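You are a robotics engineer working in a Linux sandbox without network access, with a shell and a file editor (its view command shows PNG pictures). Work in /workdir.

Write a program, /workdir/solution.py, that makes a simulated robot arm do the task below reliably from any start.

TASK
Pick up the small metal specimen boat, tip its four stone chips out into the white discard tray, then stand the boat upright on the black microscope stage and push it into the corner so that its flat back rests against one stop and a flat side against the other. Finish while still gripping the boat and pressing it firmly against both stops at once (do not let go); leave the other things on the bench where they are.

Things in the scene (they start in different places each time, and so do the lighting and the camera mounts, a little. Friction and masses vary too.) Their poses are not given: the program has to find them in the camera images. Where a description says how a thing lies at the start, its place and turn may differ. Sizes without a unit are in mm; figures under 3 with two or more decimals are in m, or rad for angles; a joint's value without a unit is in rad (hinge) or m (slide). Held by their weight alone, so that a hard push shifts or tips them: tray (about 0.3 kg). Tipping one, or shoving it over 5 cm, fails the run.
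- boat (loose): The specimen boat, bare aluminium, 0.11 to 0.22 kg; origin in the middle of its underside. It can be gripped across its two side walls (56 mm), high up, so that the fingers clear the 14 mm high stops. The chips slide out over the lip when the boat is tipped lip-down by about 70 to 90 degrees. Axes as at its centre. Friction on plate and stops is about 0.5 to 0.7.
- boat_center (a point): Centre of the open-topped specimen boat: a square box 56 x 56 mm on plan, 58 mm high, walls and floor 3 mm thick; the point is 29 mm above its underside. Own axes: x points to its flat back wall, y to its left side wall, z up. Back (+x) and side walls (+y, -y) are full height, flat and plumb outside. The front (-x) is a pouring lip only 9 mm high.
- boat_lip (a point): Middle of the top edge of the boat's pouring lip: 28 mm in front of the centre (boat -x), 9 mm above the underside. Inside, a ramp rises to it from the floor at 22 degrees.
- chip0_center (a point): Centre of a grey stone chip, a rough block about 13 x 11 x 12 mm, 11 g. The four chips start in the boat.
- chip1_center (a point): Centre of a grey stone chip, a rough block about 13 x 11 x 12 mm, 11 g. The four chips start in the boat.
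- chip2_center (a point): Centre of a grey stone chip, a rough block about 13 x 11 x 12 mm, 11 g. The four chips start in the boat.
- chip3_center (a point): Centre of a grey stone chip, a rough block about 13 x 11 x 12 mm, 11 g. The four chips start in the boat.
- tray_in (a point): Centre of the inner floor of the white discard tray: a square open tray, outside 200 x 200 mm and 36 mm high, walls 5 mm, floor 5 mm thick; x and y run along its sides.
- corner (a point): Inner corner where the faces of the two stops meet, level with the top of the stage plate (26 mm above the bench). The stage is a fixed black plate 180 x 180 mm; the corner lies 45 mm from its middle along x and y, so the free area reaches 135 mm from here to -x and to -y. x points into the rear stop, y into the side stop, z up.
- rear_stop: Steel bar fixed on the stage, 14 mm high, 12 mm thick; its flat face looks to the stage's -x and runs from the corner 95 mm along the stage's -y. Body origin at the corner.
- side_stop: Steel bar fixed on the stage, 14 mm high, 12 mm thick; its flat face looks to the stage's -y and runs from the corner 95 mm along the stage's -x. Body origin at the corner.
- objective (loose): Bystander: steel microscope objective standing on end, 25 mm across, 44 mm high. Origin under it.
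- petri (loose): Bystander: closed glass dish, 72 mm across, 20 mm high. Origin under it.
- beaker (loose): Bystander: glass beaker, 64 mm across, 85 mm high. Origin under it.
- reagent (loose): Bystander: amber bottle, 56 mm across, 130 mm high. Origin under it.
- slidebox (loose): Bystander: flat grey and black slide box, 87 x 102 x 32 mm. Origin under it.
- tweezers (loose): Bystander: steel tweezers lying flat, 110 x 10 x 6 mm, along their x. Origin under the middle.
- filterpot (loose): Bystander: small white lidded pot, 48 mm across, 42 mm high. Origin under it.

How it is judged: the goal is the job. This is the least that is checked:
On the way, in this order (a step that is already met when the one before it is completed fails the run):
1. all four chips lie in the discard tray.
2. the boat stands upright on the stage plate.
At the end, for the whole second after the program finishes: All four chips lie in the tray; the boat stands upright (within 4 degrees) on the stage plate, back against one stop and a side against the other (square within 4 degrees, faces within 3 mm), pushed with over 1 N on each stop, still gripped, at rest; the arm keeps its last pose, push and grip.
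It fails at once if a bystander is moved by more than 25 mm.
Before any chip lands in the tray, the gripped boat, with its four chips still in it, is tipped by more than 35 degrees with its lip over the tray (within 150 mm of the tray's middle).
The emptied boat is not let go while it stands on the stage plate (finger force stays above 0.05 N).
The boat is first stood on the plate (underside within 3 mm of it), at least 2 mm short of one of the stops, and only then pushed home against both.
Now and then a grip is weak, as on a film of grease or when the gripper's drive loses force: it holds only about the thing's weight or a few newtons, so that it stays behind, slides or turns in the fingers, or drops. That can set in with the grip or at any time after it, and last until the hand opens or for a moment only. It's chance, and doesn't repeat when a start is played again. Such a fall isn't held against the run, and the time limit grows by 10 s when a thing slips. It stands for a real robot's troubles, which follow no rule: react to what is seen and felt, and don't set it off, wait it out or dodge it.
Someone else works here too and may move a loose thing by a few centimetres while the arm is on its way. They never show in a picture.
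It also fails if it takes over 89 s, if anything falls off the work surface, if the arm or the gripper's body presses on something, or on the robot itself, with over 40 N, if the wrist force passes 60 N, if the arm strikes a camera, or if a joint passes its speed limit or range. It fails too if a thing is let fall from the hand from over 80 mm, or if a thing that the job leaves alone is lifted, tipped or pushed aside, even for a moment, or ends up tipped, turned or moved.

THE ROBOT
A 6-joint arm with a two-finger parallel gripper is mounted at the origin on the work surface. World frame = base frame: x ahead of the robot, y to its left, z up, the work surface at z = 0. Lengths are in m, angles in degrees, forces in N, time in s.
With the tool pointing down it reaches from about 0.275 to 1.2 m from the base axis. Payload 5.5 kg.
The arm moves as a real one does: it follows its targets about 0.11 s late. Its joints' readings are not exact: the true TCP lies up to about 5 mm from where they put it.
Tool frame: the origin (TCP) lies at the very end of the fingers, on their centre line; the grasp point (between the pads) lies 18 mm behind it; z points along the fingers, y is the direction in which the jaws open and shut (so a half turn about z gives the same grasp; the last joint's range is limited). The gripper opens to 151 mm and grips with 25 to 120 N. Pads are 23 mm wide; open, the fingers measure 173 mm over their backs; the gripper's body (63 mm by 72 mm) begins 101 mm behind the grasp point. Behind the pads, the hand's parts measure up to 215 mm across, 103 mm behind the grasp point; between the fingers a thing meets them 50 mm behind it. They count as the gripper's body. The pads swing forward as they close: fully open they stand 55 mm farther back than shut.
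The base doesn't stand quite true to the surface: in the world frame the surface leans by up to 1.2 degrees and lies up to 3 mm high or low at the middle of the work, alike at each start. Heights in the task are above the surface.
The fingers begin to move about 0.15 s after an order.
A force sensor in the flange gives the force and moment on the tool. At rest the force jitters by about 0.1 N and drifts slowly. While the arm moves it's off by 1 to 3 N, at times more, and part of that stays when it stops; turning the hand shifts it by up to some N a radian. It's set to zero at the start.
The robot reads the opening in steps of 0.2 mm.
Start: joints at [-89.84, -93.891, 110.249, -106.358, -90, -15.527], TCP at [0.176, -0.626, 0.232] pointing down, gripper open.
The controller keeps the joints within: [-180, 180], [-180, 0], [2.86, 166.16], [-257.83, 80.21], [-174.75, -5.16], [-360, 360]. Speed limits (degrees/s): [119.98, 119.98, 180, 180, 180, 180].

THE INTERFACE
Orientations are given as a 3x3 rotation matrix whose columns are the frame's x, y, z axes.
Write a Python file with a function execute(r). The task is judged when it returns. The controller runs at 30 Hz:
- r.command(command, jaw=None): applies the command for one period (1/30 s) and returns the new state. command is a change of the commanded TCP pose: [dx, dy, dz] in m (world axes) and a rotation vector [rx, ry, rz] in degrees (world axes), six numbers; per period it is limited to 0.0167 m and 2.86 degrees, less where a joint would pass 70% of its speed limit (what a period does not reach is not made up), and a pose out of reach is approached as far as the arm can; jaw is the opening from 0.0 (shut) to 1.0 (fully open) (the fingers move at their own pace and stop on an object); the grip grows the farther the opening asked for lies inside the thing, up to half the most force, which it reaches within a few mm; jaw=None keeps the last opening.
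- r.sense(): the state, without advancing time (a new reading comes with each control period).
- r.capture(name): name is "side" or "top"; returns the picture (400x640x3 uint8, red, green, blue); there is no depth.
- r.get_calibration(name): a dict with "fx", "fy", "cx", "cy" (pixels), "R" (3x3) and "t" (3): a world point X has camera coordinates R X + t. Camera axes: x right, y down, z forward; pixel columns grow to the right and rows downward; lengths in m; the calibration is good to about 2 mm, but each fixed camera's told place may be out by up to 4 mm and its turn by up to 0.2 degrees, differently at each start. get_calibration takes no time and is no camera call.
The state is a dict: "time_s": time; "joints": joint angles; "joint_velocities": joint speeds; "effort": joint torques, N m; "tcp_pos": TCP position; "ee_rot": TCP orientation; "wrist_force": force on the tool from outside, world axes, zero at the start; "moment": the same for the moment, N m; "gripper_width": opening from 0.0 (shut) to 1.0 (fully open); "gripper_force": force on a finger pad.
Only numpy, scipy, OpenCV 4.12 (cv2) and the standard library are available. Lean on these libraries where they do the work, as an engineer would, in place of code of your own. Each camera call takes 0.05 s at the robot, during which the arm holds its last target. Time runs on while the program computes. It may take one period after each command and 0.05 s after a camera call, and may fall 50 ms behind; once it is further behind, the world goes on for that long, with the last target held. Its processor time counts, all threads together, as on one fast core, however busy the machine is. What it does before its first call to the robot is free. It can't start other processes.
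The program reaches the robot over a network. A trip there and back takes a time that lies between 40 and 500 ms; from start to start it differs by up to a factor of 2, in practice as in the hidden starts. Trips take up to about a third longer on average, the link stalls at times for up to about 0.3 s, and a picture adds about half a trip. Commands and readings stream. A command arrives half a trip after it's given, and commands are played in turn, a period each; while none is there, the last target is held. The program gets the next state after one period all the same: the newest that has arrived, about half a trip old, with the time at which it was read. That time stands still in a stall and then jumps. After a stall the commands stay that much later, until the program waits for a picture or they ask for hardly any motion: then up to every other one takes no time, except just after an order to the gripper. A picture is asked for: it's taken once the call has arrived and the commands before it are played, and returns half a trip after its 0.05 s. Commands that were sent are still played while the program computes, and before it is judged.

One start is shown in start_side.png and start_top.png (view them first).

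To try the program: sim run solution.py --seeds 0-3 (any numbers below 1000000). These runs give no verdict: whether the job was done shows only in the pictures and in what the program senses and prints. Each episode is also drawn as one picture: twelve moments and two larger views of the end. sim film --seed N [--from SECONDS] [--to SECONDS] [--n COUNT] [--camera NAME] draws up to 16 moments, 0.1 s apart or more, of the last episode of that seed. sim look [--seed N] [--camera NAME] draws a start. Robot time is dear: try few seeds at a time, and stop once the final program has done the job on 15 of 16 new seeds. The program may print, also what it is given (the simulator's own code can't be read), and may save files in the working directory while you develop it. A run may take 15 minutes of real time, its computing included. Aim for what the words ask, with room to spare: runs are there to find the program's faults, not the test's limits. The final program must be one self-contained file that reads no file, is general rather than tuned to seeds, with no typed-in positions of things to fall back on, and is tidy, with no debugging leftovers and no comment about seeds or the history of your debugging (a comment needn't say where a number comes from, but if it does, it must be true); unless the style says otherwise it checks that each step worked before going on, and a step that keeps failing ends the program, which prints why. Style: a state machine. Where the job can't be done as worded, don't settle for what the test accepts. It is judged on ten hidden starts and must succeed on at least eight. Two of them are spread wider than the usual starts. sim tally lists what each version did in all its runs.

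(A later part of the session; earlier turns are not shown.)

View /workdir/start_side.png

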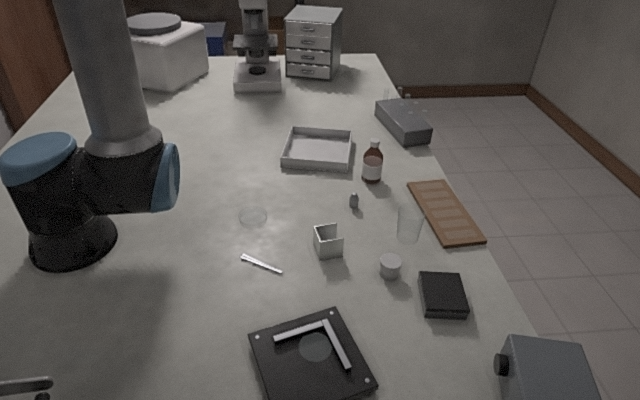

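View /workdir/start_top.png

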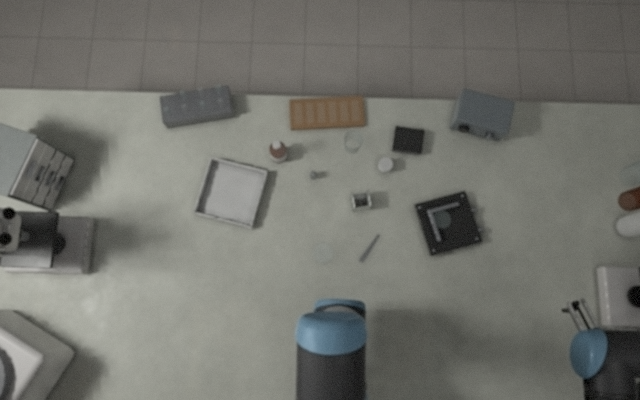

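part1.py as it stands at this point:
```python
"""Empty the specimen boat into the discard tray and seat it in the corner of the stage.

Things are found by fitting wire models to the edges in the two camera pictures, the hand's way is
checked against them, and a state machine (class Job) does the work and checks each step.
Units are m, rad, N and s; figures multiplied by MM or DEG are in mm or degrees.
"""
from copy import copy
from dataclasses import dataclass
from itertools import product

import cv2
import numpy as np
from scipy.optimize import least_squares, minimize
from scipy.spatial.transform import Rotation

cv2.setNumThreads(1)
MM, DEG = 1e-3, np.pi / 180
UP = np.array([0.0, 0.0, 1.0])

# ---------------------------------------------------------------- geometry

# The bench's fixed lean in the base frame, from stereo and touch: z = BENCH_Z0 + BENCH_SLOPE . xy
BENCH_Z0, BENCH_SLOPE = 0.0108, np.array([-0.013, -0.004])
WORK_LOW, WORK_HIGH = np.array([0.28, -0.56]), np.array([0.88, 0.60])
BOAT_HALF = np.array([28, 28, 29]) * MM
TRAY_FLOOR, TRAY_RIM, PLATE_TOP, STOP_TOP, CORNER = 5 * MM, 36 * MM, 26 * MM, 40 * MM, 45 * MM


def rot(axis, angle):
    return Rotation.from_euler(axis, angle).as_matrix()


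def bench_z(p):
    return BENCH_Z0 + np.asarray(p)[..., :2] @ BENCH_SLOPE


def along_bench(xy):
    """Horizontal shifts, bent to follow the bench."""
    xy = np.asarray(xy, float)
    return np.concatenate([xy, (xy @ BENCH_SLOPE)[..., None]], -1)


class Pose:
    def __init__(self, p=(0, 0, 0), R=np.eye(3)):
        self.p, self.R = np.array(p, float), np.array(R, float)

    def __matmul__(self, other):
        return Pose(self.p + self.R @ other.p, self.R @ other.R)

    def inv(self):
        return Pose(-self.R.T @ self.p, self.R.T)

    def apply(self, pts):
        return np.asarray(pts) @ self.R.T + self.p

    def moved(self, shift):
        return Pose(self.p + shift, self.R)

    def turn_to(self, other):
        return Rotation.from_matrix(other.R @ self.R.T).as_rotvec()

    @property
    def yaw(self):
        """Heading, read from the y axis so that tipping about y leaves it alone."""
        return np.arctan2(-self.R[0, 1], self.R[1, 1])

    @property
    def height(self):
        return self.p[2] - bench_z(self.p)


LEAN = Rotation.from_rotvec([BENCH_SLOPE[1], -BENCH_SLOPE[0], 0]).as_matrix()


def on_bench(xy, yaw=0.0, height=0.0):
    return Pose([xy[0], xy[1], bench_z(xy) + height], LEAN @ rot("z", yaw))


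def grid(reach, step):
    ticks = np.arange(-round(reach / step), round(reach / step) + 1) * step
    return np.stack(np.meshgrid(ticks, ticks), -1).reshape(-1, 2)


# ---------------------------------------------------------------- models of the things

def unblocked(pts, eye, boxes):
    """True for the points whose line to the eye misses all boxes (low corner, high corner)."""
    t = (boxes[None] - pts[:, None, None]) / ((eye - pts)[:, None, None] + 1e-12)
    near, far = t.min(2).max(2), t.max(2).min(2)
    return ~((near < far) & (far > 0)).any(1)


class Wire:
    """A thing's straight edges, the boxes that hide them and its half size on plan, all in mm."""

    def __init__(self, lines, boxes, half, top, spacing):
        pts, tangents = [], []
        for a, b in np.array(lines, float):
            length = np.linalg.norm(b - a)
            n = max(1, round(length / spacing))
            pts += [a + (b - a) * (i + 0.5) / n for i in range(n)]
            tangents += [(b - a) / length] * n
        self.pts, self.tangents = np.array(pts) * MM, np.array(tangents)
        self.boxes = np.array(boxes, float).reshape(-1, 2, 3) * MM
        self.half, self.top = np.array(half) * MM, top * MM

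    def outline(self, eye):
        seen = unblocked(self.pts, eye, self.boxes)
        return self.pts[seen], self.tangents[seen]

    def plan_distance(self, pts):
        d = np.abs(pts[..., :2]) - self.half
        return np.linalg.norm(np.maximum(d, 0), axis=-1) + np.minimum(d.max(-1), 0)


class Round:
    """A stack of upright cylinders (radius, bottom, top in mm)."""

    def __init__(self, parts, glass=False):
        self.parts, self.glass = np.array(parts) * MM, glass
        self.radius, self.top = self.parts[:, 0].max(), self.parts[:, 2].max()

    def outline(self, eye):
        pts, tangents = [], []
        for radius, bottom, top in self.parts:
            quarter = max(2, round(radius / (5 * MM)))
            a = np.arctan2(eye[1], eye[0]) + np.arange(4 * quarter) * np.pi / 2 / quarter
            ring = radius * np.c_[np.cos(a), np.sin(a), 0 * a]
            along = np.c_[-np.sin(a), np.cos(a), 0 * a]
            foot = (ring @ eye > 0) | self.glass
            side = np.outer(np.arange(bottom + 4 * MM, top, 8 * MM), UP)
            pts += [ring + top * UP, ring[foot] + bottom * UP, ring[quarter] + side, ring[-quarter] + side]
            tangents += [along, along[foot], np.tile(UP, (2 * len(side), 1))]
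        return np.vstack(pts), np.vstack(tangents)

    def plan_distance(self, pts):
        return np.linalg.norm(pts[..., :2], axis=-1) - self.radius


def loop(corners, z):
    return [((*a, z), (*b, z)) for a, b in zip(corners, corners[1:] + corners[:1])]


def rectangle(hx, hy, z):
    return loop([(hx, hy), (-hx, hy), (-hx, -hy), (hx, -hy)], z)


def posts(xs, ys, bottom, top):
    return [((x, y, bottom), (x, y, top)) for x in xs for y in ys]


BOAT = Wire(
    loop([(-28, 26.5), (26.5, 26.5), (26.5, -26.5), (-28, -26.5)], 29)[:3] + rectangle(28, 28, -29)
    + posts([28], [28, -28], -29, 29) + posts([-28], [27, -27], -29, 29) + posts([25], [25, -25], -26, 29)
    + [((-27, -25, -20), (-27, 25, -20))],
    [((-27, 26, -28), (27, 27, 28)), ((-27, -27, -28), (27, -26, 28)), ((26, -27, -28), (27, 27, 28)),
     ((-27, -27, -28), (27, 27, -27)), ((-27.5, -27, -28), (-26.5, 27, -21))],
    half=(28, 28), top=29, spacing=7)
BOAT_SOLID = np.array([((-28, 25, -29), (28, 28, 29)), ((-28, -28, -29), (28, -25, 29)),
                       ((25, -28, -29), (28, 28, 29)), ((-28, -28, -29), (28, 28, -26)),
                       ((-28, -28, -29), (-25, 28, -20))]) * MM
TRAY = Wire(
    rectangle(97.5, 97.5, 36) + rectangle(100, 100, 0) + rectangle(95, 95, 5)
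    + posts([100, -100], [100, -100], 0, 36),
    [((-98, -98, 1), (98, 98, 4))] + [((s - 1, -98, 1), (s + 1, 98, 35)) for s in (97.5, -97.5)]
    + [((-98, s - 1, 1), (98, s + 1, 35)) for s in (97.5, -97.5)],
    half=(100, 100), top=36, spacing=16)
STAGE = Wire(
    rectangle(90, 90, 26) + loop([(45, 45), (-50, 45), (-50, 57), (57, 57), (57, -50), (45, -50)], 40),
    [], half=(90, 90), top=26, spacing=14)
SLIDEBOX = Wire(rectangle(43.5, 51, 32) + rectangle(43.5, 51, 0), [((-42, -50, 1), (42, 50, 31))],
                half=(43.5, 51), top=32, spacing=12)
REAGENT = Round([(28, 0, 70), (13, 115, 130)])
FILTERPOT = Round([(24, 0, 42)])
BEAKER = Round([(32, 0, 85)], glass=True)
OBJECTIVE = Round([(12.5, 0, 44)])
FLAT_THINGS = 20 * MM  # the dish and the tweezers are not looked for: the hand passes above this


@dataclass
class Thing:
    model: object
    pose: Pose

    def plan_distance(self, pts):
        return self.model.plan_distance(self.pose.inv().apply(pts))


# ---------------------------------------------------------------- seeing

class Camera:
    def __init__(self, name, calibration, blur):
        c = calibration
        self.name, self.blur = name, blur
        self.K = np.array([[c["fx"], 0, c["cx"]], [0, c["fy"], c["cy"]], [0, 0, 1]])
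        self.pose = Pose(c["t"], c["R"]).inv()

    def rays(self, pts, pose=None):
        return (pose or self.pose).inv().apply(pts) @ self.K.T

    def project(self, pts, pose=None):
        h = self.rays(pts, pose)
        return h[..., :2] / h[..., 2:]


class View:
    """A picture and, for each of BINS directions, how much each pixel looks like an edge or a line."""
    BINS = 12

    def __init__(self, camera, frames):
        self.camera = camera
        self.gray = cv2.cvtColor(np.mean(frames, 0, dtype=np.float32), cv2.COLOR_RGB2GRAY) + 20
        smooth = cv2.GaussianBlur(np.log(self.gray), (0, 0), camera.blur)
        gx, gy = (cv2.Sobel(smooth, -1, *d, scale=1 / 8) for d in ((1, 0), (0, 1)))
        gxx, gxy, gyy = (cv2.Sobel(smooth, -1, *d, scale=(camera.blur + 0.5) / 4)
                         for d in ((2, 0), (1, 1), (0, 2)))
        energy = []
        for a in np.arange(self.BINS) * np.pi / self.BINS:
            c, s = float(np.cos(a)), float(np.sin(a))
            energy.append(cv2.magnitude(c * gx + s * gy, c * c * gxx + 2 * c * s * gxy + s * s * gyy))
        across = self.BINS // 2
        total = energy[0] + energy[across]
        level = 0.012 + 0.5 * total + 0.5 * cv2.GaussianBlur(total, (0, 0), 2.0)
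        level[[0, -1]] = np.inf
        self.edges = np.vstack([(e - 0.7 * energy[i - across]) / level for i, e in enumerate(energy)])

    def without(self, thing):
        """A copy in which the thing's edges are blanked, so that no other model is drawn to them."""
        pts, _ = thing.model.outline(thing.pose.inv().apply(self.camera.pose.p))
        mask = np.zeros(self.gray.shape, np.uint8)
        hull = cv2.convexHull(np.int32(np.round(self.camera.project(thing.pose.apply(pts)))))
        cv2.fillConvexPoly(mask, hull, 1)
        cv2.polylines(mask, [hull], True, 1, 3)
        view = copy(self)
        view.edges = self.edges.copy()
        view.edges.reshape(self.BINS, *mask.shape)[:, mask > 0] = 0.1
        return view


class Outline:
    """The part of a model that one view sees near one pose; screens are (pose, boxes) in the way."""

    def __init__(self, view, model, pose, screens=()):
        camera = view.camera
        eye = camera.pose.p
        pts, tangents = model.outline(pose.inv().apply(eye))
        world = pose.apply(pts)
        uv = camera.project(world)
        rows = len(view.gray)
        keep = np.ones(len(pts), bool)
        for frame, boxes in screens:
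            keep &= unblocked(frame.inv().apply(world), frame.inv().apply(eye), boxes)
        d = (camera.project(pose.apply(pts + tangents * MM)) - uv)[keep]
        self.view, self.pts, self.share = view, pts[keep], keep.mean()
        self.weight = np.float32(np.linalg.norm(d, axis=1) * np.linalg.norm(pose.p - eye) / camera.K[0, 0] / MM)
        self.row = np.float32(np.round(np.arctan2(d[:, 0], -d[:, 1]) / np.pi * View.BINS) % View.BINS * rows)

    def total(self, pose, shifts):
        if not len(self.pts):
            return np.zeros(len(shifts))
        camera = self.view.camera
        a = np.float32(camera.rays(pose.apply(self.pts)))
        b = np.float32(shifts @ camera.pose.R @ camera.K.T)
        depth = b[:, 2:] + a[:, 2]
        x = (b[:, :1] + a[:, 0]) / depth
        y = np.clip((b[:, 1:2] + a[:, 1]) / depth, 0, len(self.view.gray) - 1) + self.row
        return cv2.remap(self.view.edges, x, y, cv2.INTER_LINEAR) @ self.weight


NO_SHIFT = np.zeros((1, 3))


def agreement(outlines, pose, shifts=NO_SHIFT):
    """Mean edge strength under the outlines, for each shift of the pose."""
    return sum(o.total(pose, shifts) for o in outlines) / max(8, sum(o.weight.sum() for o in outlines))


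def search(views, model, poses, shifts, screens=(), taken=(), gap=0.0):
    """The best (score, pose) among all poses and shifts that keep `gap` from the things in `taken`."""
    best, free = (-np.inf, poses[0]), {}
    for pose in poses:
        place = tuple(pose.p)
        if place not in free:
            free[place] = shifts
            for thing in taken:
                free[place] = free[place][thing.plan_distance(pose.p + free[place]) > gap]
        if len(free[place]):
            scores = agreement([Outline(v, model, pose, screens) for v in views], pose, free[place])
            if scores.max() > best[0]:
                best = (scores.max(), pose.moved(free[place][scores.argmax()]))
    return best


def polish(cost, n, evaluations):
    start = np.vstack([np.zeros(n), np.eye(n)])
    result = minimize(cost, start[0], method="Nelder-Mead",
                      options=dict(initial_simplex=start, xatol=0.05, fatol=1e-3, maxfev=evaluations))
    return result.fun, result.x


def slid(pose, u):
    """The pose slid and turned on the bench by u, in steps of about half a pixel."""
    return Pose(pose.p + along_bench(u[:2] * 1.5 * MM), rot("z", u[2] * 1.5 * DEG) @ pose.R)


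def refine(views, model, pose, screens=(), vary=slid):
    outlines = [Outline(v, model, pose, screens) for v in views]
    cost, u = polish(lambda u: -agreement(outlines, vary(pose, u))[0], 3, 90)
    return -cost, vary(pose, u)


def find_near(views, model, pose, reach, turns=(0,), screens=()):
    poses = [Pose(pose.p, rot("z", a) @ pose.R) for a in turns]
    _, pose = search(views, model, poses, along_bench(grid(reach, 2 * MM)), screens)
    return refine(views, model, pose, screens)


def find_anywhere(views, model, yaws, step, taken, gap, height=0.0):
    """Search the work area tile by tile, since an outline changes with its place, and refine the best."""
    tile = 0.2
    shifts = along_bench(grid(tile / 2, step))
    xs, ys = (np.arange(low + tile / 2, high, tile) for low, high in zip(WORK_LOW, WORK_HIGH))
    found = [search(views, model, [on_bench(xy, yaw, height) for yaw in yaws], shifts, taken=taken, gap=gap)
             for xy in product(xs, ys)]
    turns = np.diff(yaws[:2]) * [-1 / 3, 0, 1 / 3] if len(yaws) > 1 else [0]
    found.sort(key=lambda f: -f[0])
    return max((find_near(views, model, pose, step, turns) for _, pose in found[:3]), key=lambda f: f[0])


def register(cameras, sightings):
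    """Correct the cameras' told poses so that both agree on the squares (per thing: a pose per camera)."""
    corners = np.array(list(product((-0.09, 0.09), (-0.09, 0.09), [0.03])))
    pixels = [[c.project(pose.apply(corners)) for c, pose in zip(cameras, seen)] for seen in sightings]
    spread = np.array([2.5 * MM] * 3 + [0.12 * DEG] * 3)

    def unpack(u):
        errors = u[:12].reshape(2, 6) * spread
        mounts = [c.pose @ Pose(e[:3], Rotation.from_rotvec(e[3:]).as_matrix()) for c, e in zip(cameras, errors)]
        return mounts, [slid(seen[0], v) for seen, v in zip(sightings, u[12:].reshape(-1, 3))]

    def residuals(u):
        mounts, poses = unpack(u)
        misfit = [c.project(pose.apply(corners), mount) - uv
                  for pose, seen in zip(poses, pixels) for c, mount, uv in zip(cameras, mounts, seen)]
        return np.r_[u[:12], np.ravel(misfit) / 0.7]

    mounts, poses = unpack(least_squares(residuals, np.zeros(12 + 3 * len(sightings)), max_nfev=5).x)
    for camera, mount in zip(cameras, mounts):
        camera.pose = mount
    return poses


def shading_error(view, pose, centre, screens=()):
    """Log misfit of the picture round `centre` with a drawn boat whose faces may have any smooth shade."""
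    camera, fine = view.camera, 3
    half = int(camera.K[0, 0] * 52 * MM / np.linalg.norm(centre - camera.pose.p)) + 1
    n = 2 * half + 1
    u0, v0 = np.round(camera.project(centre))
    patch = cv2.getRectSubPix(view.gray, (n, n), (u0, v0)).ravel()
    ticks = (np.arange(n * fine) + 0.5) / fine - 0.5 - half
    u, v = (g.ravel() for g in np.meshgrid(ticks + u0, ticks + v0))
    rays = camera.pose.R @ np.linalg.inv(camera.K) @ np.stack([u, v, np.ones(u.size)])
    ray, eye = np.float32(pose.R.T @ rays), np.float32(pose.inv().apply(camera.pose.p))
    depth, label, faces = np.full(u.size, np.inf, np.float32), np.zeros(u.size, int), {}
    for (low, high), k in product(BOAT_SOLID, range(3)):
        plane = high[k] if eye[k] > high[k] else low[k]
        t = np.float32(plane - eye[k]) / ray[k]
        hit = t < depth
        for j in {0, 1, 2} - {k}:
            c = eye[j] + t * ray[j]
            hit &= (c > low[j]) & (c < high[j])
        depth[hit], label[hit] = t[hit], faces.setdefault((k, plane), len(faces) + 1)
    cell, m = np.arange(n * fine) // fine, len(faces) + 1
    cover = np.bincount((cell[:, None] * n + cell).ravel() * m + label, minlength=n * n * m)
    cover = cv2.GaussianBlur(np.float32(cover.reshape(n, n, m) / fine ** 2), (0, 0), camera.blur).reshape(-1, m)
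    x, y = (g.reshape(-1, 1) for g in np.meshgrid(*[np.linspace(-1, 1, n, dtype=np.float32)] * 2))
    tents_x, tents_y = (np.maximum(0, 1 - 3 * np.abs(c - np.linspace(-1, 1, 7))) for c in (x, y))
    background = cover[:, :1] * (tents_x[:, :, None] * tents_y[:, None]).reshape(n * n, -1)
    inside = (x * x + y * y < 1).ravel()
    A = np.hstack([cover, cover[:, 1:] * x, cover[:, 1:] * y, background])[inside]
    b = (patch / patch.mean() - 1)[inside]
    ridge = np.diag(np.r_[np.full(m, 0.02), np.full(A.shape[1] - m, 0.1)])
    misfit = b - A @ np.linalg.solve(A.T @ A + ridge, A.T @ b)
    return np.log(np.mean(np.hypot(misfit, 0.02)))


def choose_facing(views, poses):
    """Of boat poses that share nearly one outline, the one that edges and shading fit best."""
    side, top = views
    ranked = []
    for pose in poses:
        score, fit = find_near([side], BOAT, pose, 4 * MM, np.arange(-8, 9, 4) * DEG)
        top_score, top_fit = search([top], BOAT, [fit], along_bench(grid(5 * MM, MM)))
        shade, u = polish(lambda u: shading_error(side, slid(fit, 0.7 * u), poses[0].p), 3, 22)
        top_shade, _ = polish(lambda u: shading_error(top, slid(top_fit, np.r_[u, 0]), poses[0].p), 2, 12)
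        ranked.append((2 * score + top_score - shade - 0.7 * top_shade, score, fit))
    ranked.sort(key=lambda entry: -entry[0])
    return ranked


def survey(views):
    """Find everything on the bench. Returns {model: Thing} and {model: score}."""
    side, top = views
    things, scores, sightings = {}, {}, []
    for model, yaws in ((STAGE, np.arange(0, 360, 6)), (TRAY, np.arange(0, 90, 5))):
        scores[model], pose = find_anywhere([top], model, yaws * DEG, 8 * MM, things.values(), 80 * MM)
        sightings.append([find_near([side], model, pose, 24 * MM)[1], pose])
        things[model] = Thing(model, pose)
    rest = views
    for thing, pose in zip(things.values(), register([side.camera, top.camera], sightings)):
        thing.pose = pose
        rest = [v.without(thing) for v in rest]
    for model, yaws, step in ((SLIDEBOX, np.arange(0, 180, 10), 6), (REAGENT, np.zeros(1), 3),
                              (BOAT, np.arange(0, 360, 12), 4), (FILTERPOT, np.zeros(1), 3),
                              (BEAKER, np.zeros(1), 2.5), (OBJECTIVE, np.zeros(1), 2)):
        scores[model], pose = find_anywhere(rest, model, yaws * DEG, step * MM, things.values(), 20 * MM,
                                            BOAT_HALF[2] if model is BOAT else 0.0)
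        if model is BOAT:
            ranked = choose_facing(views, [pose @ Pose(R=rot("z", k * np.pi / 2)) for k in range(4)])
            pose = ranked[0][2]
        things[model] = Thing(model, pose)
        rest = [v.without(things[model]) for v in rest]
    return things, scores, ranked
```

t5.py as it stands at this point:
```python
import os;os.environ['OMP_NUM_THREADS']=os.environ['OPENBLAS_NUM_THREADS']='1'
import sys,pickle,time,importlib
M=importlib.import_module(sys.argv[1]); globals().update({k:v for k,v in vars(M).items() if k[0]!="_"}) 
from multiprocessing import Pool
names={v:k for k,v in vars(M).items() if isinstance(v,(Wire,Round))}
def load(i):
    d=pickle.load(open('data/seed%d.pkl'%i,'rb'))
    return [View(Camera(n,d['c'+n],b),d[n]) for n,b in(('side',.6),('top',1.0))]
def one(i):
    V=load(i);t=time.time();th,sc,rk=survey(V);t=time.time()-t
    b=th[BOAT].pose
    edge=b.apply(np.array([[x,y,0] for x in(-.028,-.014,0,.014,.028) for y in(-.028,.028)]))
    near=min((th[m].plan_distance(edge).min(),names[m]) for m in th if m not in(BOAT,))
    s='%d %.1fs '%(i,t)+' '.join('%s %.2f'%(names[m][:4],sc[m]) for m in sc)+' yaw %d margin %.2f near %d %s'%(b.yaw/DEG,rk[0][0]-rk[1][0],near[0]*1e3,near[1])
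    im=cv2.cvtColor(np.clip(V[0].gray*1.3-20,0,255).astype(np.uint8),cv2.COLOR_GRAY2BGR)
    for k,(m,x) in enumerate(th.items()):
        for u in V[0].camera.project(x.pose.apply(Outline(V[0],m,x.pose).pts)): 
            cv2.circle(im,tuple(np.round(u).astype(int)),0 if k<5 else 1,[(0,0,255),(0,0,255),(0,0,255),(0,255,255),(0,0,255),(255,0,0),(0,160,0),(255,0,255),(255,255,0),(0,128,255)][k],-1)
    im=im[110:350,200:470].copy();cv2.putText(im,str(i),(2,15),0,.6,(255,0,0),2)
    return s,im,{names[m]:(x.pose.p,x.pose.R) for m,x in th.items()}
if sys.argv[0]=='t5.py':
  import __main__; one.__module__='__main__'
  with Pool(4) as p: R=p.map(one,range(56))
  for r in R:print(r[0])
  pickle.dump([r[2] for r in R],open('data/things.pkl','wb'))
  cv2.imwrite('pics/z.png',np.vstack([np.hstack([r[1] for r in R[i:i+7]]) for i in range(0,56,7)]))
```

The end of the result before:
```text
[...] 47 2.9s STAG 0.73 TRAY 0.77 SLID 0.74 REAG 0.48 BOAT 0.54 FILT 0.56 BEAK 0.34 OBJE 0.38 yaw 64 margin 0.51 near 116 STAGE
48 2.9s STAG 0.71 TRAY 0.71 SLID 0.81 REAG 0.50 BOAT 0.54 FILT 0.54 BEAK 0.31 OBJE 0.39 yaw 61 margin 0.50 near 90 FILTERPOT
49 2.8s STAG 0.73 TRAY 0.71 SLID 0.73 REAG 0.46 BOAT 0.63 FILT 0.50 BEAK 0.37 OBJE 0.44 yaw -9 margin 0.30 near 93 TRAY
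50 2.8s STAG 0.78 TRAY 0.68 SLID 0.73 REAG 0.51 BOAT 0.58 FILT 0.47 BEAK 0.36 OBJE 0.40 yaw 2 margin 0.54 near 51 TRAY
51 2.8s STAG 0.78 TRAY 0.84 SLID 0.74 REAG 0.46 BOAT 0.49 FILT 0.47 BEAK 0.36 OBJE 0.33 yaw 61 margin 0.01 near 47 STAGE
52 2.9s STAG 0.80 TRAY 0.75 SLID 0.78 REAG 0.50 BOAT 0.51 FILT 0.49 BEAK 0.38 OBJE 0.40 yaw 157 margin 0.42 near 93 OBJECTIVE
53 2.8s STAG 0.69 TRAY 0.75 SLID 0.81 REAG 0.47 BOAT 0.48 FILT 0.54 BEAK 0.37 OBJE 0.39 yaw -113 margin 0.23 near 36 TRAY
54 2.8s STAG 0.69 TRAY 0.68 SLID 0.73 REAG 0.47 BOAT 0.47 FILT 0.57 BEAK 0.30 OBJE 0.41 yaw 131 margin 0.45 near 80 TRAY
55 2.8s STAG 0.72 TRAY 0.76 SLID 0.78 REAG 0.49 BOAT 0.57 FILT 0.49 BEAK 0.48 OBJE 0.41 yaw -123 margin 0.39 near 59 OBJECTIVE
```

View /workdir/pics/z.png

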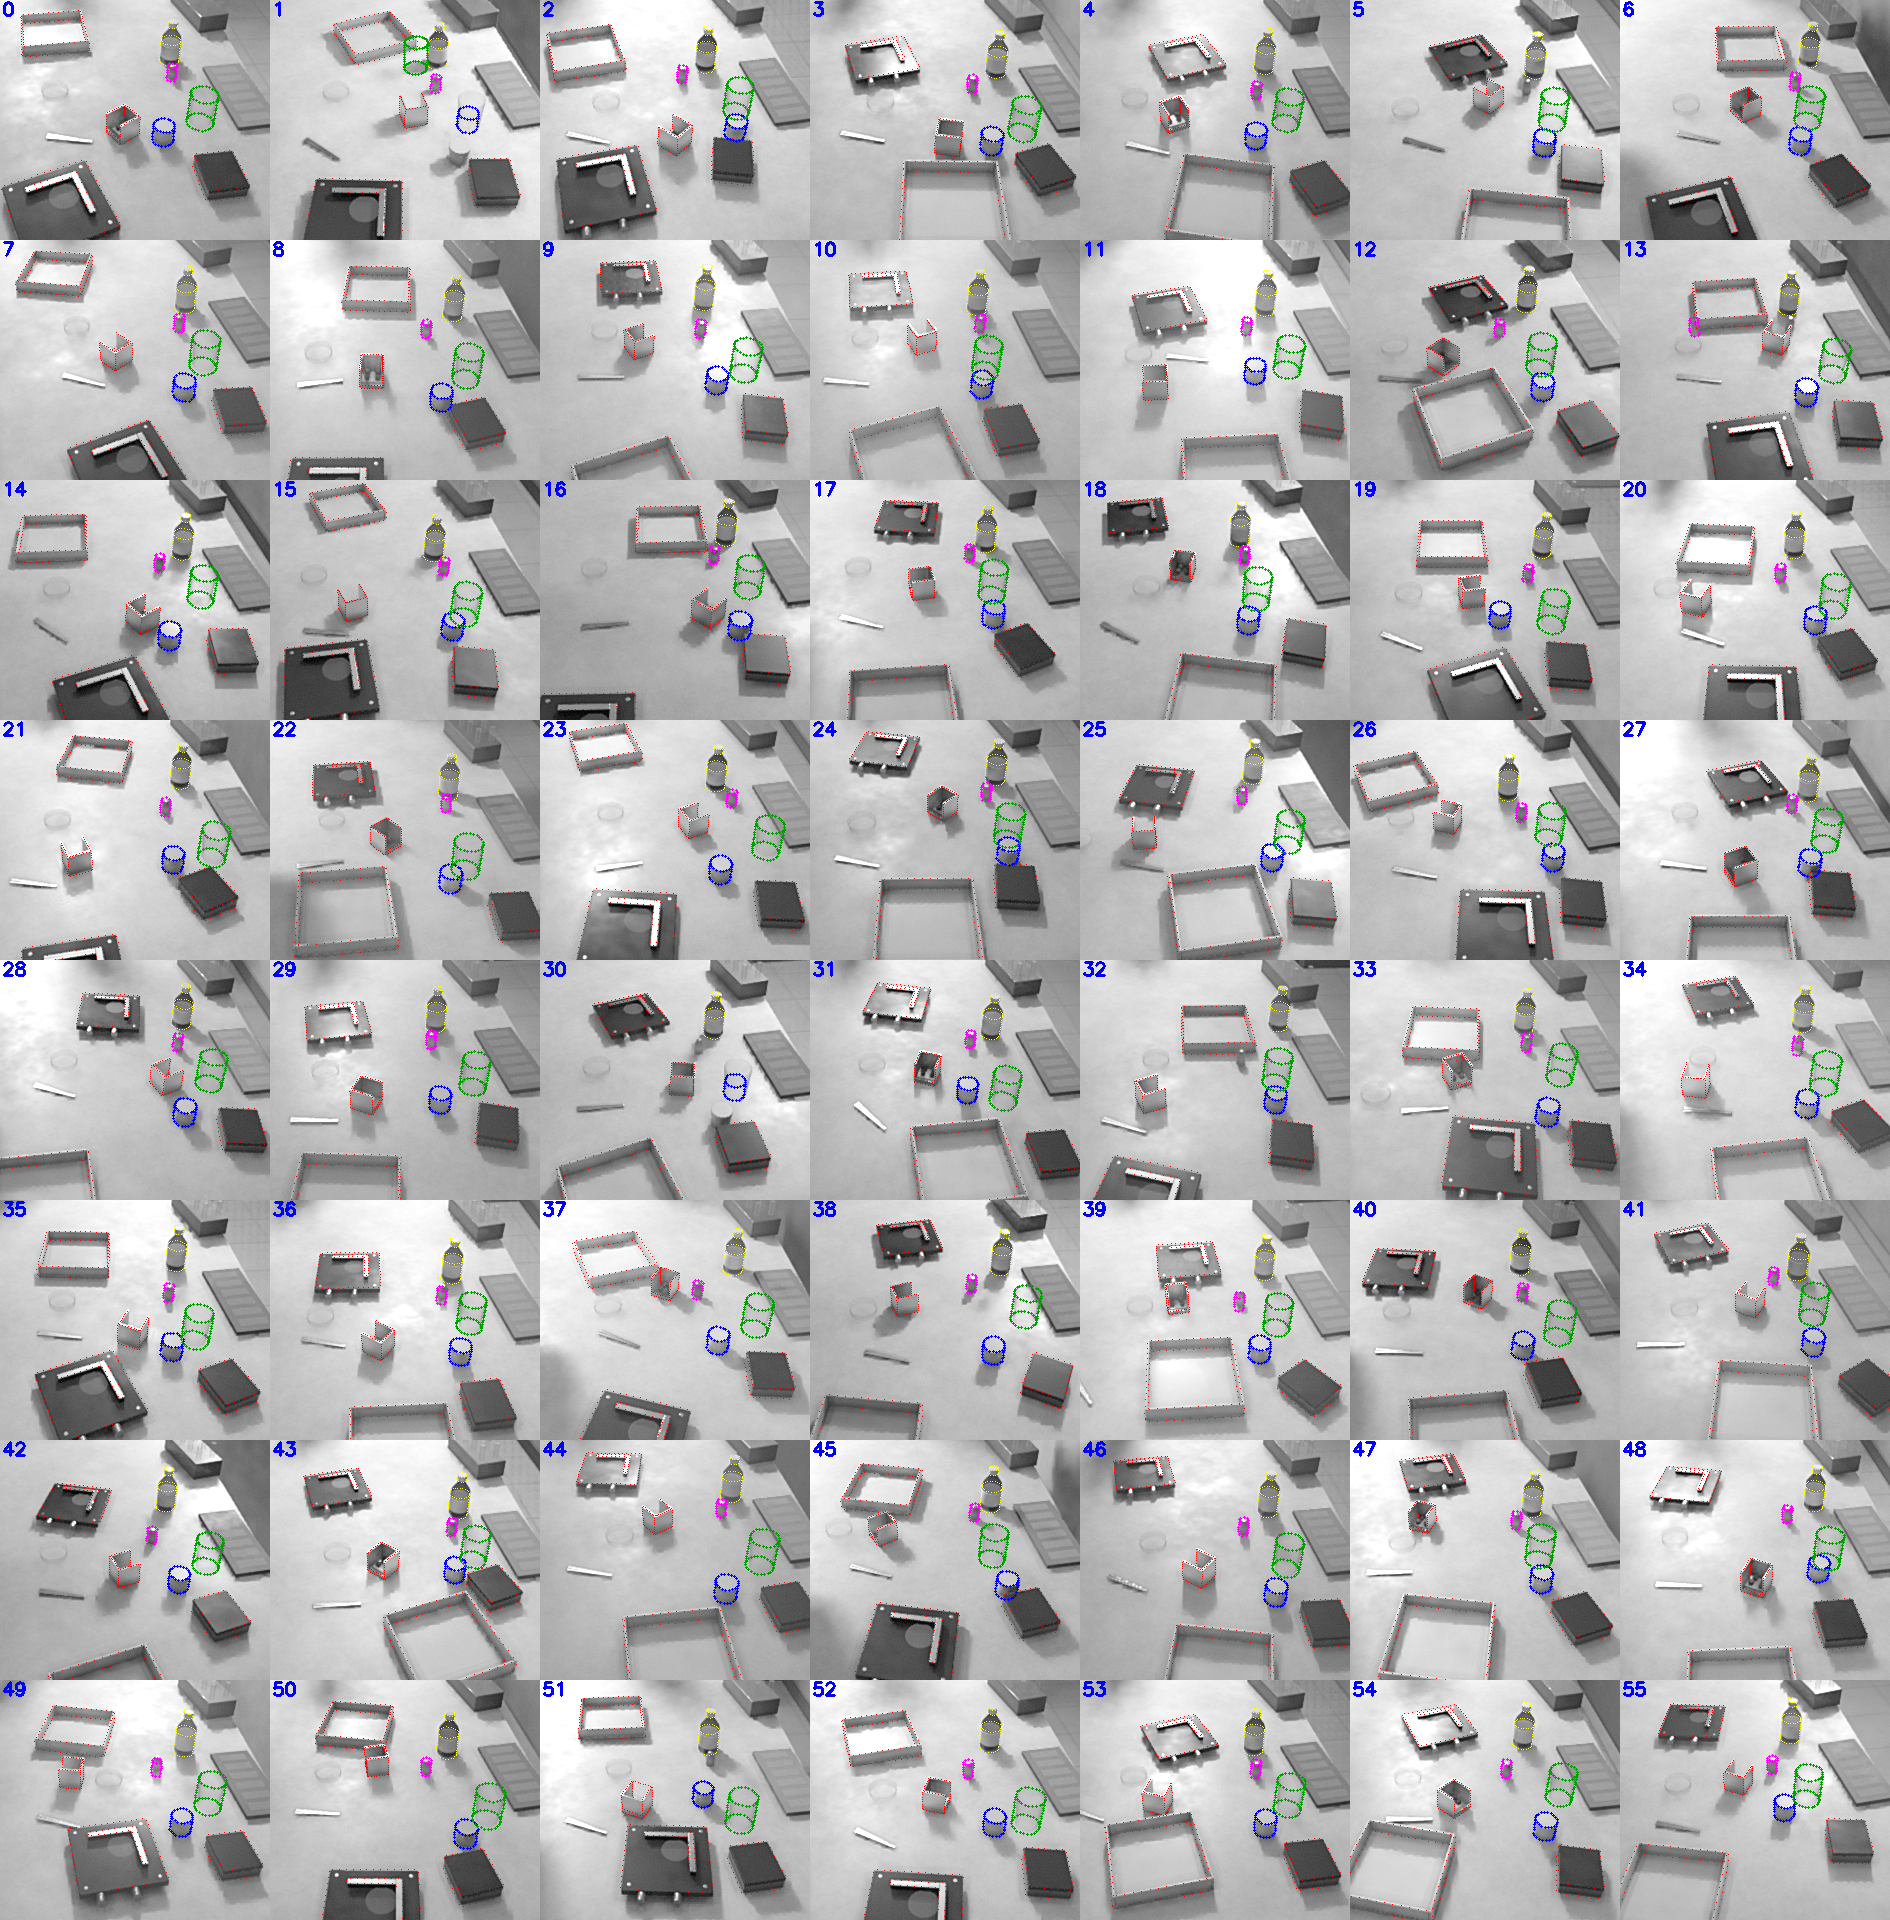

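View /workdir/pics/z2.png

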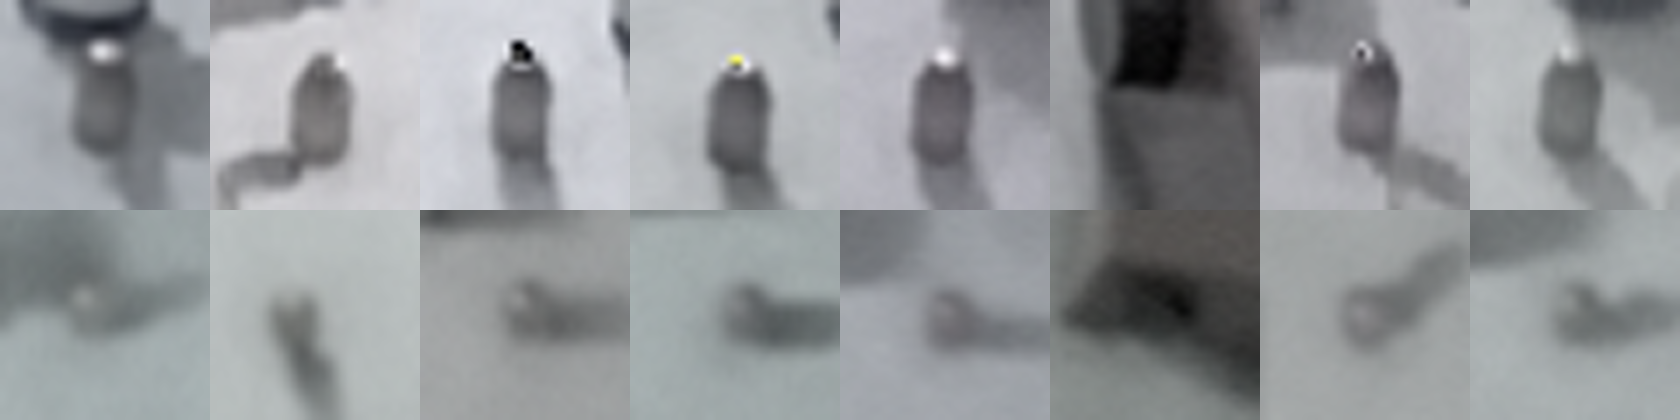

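```bash
cd /workdir; python3 - <<'E'
t=open('part1.py').read()
t=t.replace("OBJECTIVE = Round([(12.5, 0, 44)])","OBJECTIVE = Round([(12.5, 0, 30), (6, 38, 44)])")
t=t.replace("""(BOAT, np.arange(0, 360, 12), 4), (FILTERPOT, np.zeros(1), 3),
                              (BEAKER, np.zeros(1), 2.5),""","""(BOAT, np.arange(0, 360, 12), 4), (BEAKER, np.zeros(1), 2.5),
                              (FILTERPOT, np.zeros(1), 3),""")
t=t.replace("    return np.log(np.mean(np.hypot(misfit, 0.02)))","    return np.log(np.mean(np.hypot(misfit, 0.02))) + 0.015 * np.sum(cover.sum(0) > 4)  # more faces fit anything better")
open('part1.py','w').write(t)
E
python3 t5.py part1 | awk '{printf "%s:%s/%s/%s y%s m%s %s%s | ",$1,$14,$16,$18,$20,$22,$24,substr($25,1,3); if(NR%3==0)print ""}'
python3 - <<'E'
import pickle,numpy as np
T=pickle.load(open('data/things.pkl','rb'))
for n in('BEAKER','FILTERPOT','OBJECTIVE'):
    P=np.array([t[n][0][:2] for t in T]);m=np.median(P,0);print(n,m,[(i,P[i].round(2).tolist()) for i in range(56) if np.linalg.norm(P[i]-m)>.08])
E
```

```text
0:0.34/0.58/0.31 y32 m0.52 32FIL | 1:0.46/0.39/0.35 y-85 m0.37 68BEA | 2:0.37/0.42/0.38 y-45 m0.43 50SLI | 
3:0.35/0.57/0.35 y164 m0.54 44TRA | 4:0.38/0.50/0.39 y110 m0.41 107TRA | 5:0.45/0.45/0.28 y-50 m0.44 70OBJ | 
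6:0.38/0.46/0.33 y30 m0.63 85BEA | 7:0.40/0.47/0.35 y-53 m0.27 137FIL | 8:0.38/0.41/0.34 y84 m0.35 115FIL | 
9:0.39/0.56/0.37 y-155 m0.25 136OBJ | 10:0.36/0.48/0.28 y-68 m0.33 109BEA | 11:0.43/0.48/0.36 y0 m0.37 140TRA | 
12:0.46/0.53/0.33 y128 m0.46 48TRA | 13:0.36/0.61/0.29 y-122 m0.45 55TRA | 14:0.41/0.53/0.38 y-151 m0.46 29FIL | 
15:0.44/0.41/0.37 y-72 m0.28 86STA | 16:0.43/0.51/0.38 y-136 m0.35 28FIL | 17:0.39/0.40/0.32 y3 m0.27 111BEA | 
18:0.46/0.50/0.30 y71 m0.26 130OBJ | 19:0.42/0.59/0.37 y-172 m0.39 38FIL | 20:0.39/0.49/0.40 y-116 m0.23 105TRA | 
21:0.36/0.50/0.34 y-74 m0.43 163FIL | 22:0.37/0.38/0.32 y125 m0.35 72TRA | 23:0.29/0.58/0.29 y-159 m0.38 103OBJ | 
24:0.36/0.36/0.31 y41 m0.38 89OBJ | 25:0.30/0.51/0.36 y-91 m0.24 90STA | 26:0.41/0.52/0.37 y-28 m0.42 98TRA | 
27:0.34/0.37/0.29 y20 m0.54 102FIL | 28:0.32/0.57/0.29 y-155 m0.35 42BEA | 29:0.41/0.47/0.28 y150 m0.41 111FIL | 
30:0.48/0.42/0.29 y-11 m0.31 69BEA | 31:0.41/0.57/0.38 y70 m0.56 60FIL | 32:0.40/0.52/0.29 y-159 m0.56 149STA | 
33:0.32/0.56/0.34 y110 m0.60 40TRA | 34:0.34/0.44/0.32 y-101 m0.19 173TRA | 35:0.43/0.46/0.41 y-119 m0.38 48FIL | 
36:0.43/0.50/0.33 y-38 m0.47 132FIL | 37:0.36/0.56/0.40 y60 m0.54 40TRA | 38:0.35/0.43/0.35 y-164 m0.21 157OBJ | 
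39:0.42/0.52/0.32 y92 m0.43 75STA | 40:0.35/0.45/0.31 y53 m0.65 70OBJ | 41:0.38/0.54/0.39 y-125 m0.30 93BEA | 
42:0.28/0.59/0.37 y-164 m0.22 70FIL | 43:0.36/0.44/0.35 y45 m0.41 115FIL | 44:0.34/0.53/0.29 y-61 m0.41 130OBJ | 
45:0.31/0.48/0.33 y25 m0.26 63TRA | 46:0.38/0.55/0.39 y-39 m0.58 130FIL | 47:0.35/0.52/0.35 y64 m0.48 116STA | 
48:0.34/0.38/0.36 y61 m0.50 89FIL | 49:0.37/0.50/0.37 y-9 m0.29 93TRA | 50:0.36/0.44/0.39 y2 m0.51 51TRA | 
51:0.36/0.47/0.30 y-115 m0.03 40STA | 52:0.38/0.49/0.37 y157 m0.38 97OBJ | 53:0.36/0.54/0.39 y-113 m0.28 36TRA | 
54:0.30/0.57/0.40 y131 m0.43 80TRA | 55:0.49/0.48/0.38 y-123 m0.40 61OBJ | BEAKER [ 0.7776963  -0.04799443] []
FILTERPOT [ 0.70827743 -0.12169303] [(19, [0.63, -0.06]), (51, [0.67, -0.02])]
OBJECTIVE [0.72167819 0.09827741] [(13, [0.86, -0.4]), (22, [0.86, -0.41]), (27, [0.86, -0.42]), (30, [0.85, -0.41]), (32, [0.87, -0.39]), (51, [0.85, -0.42])]
```

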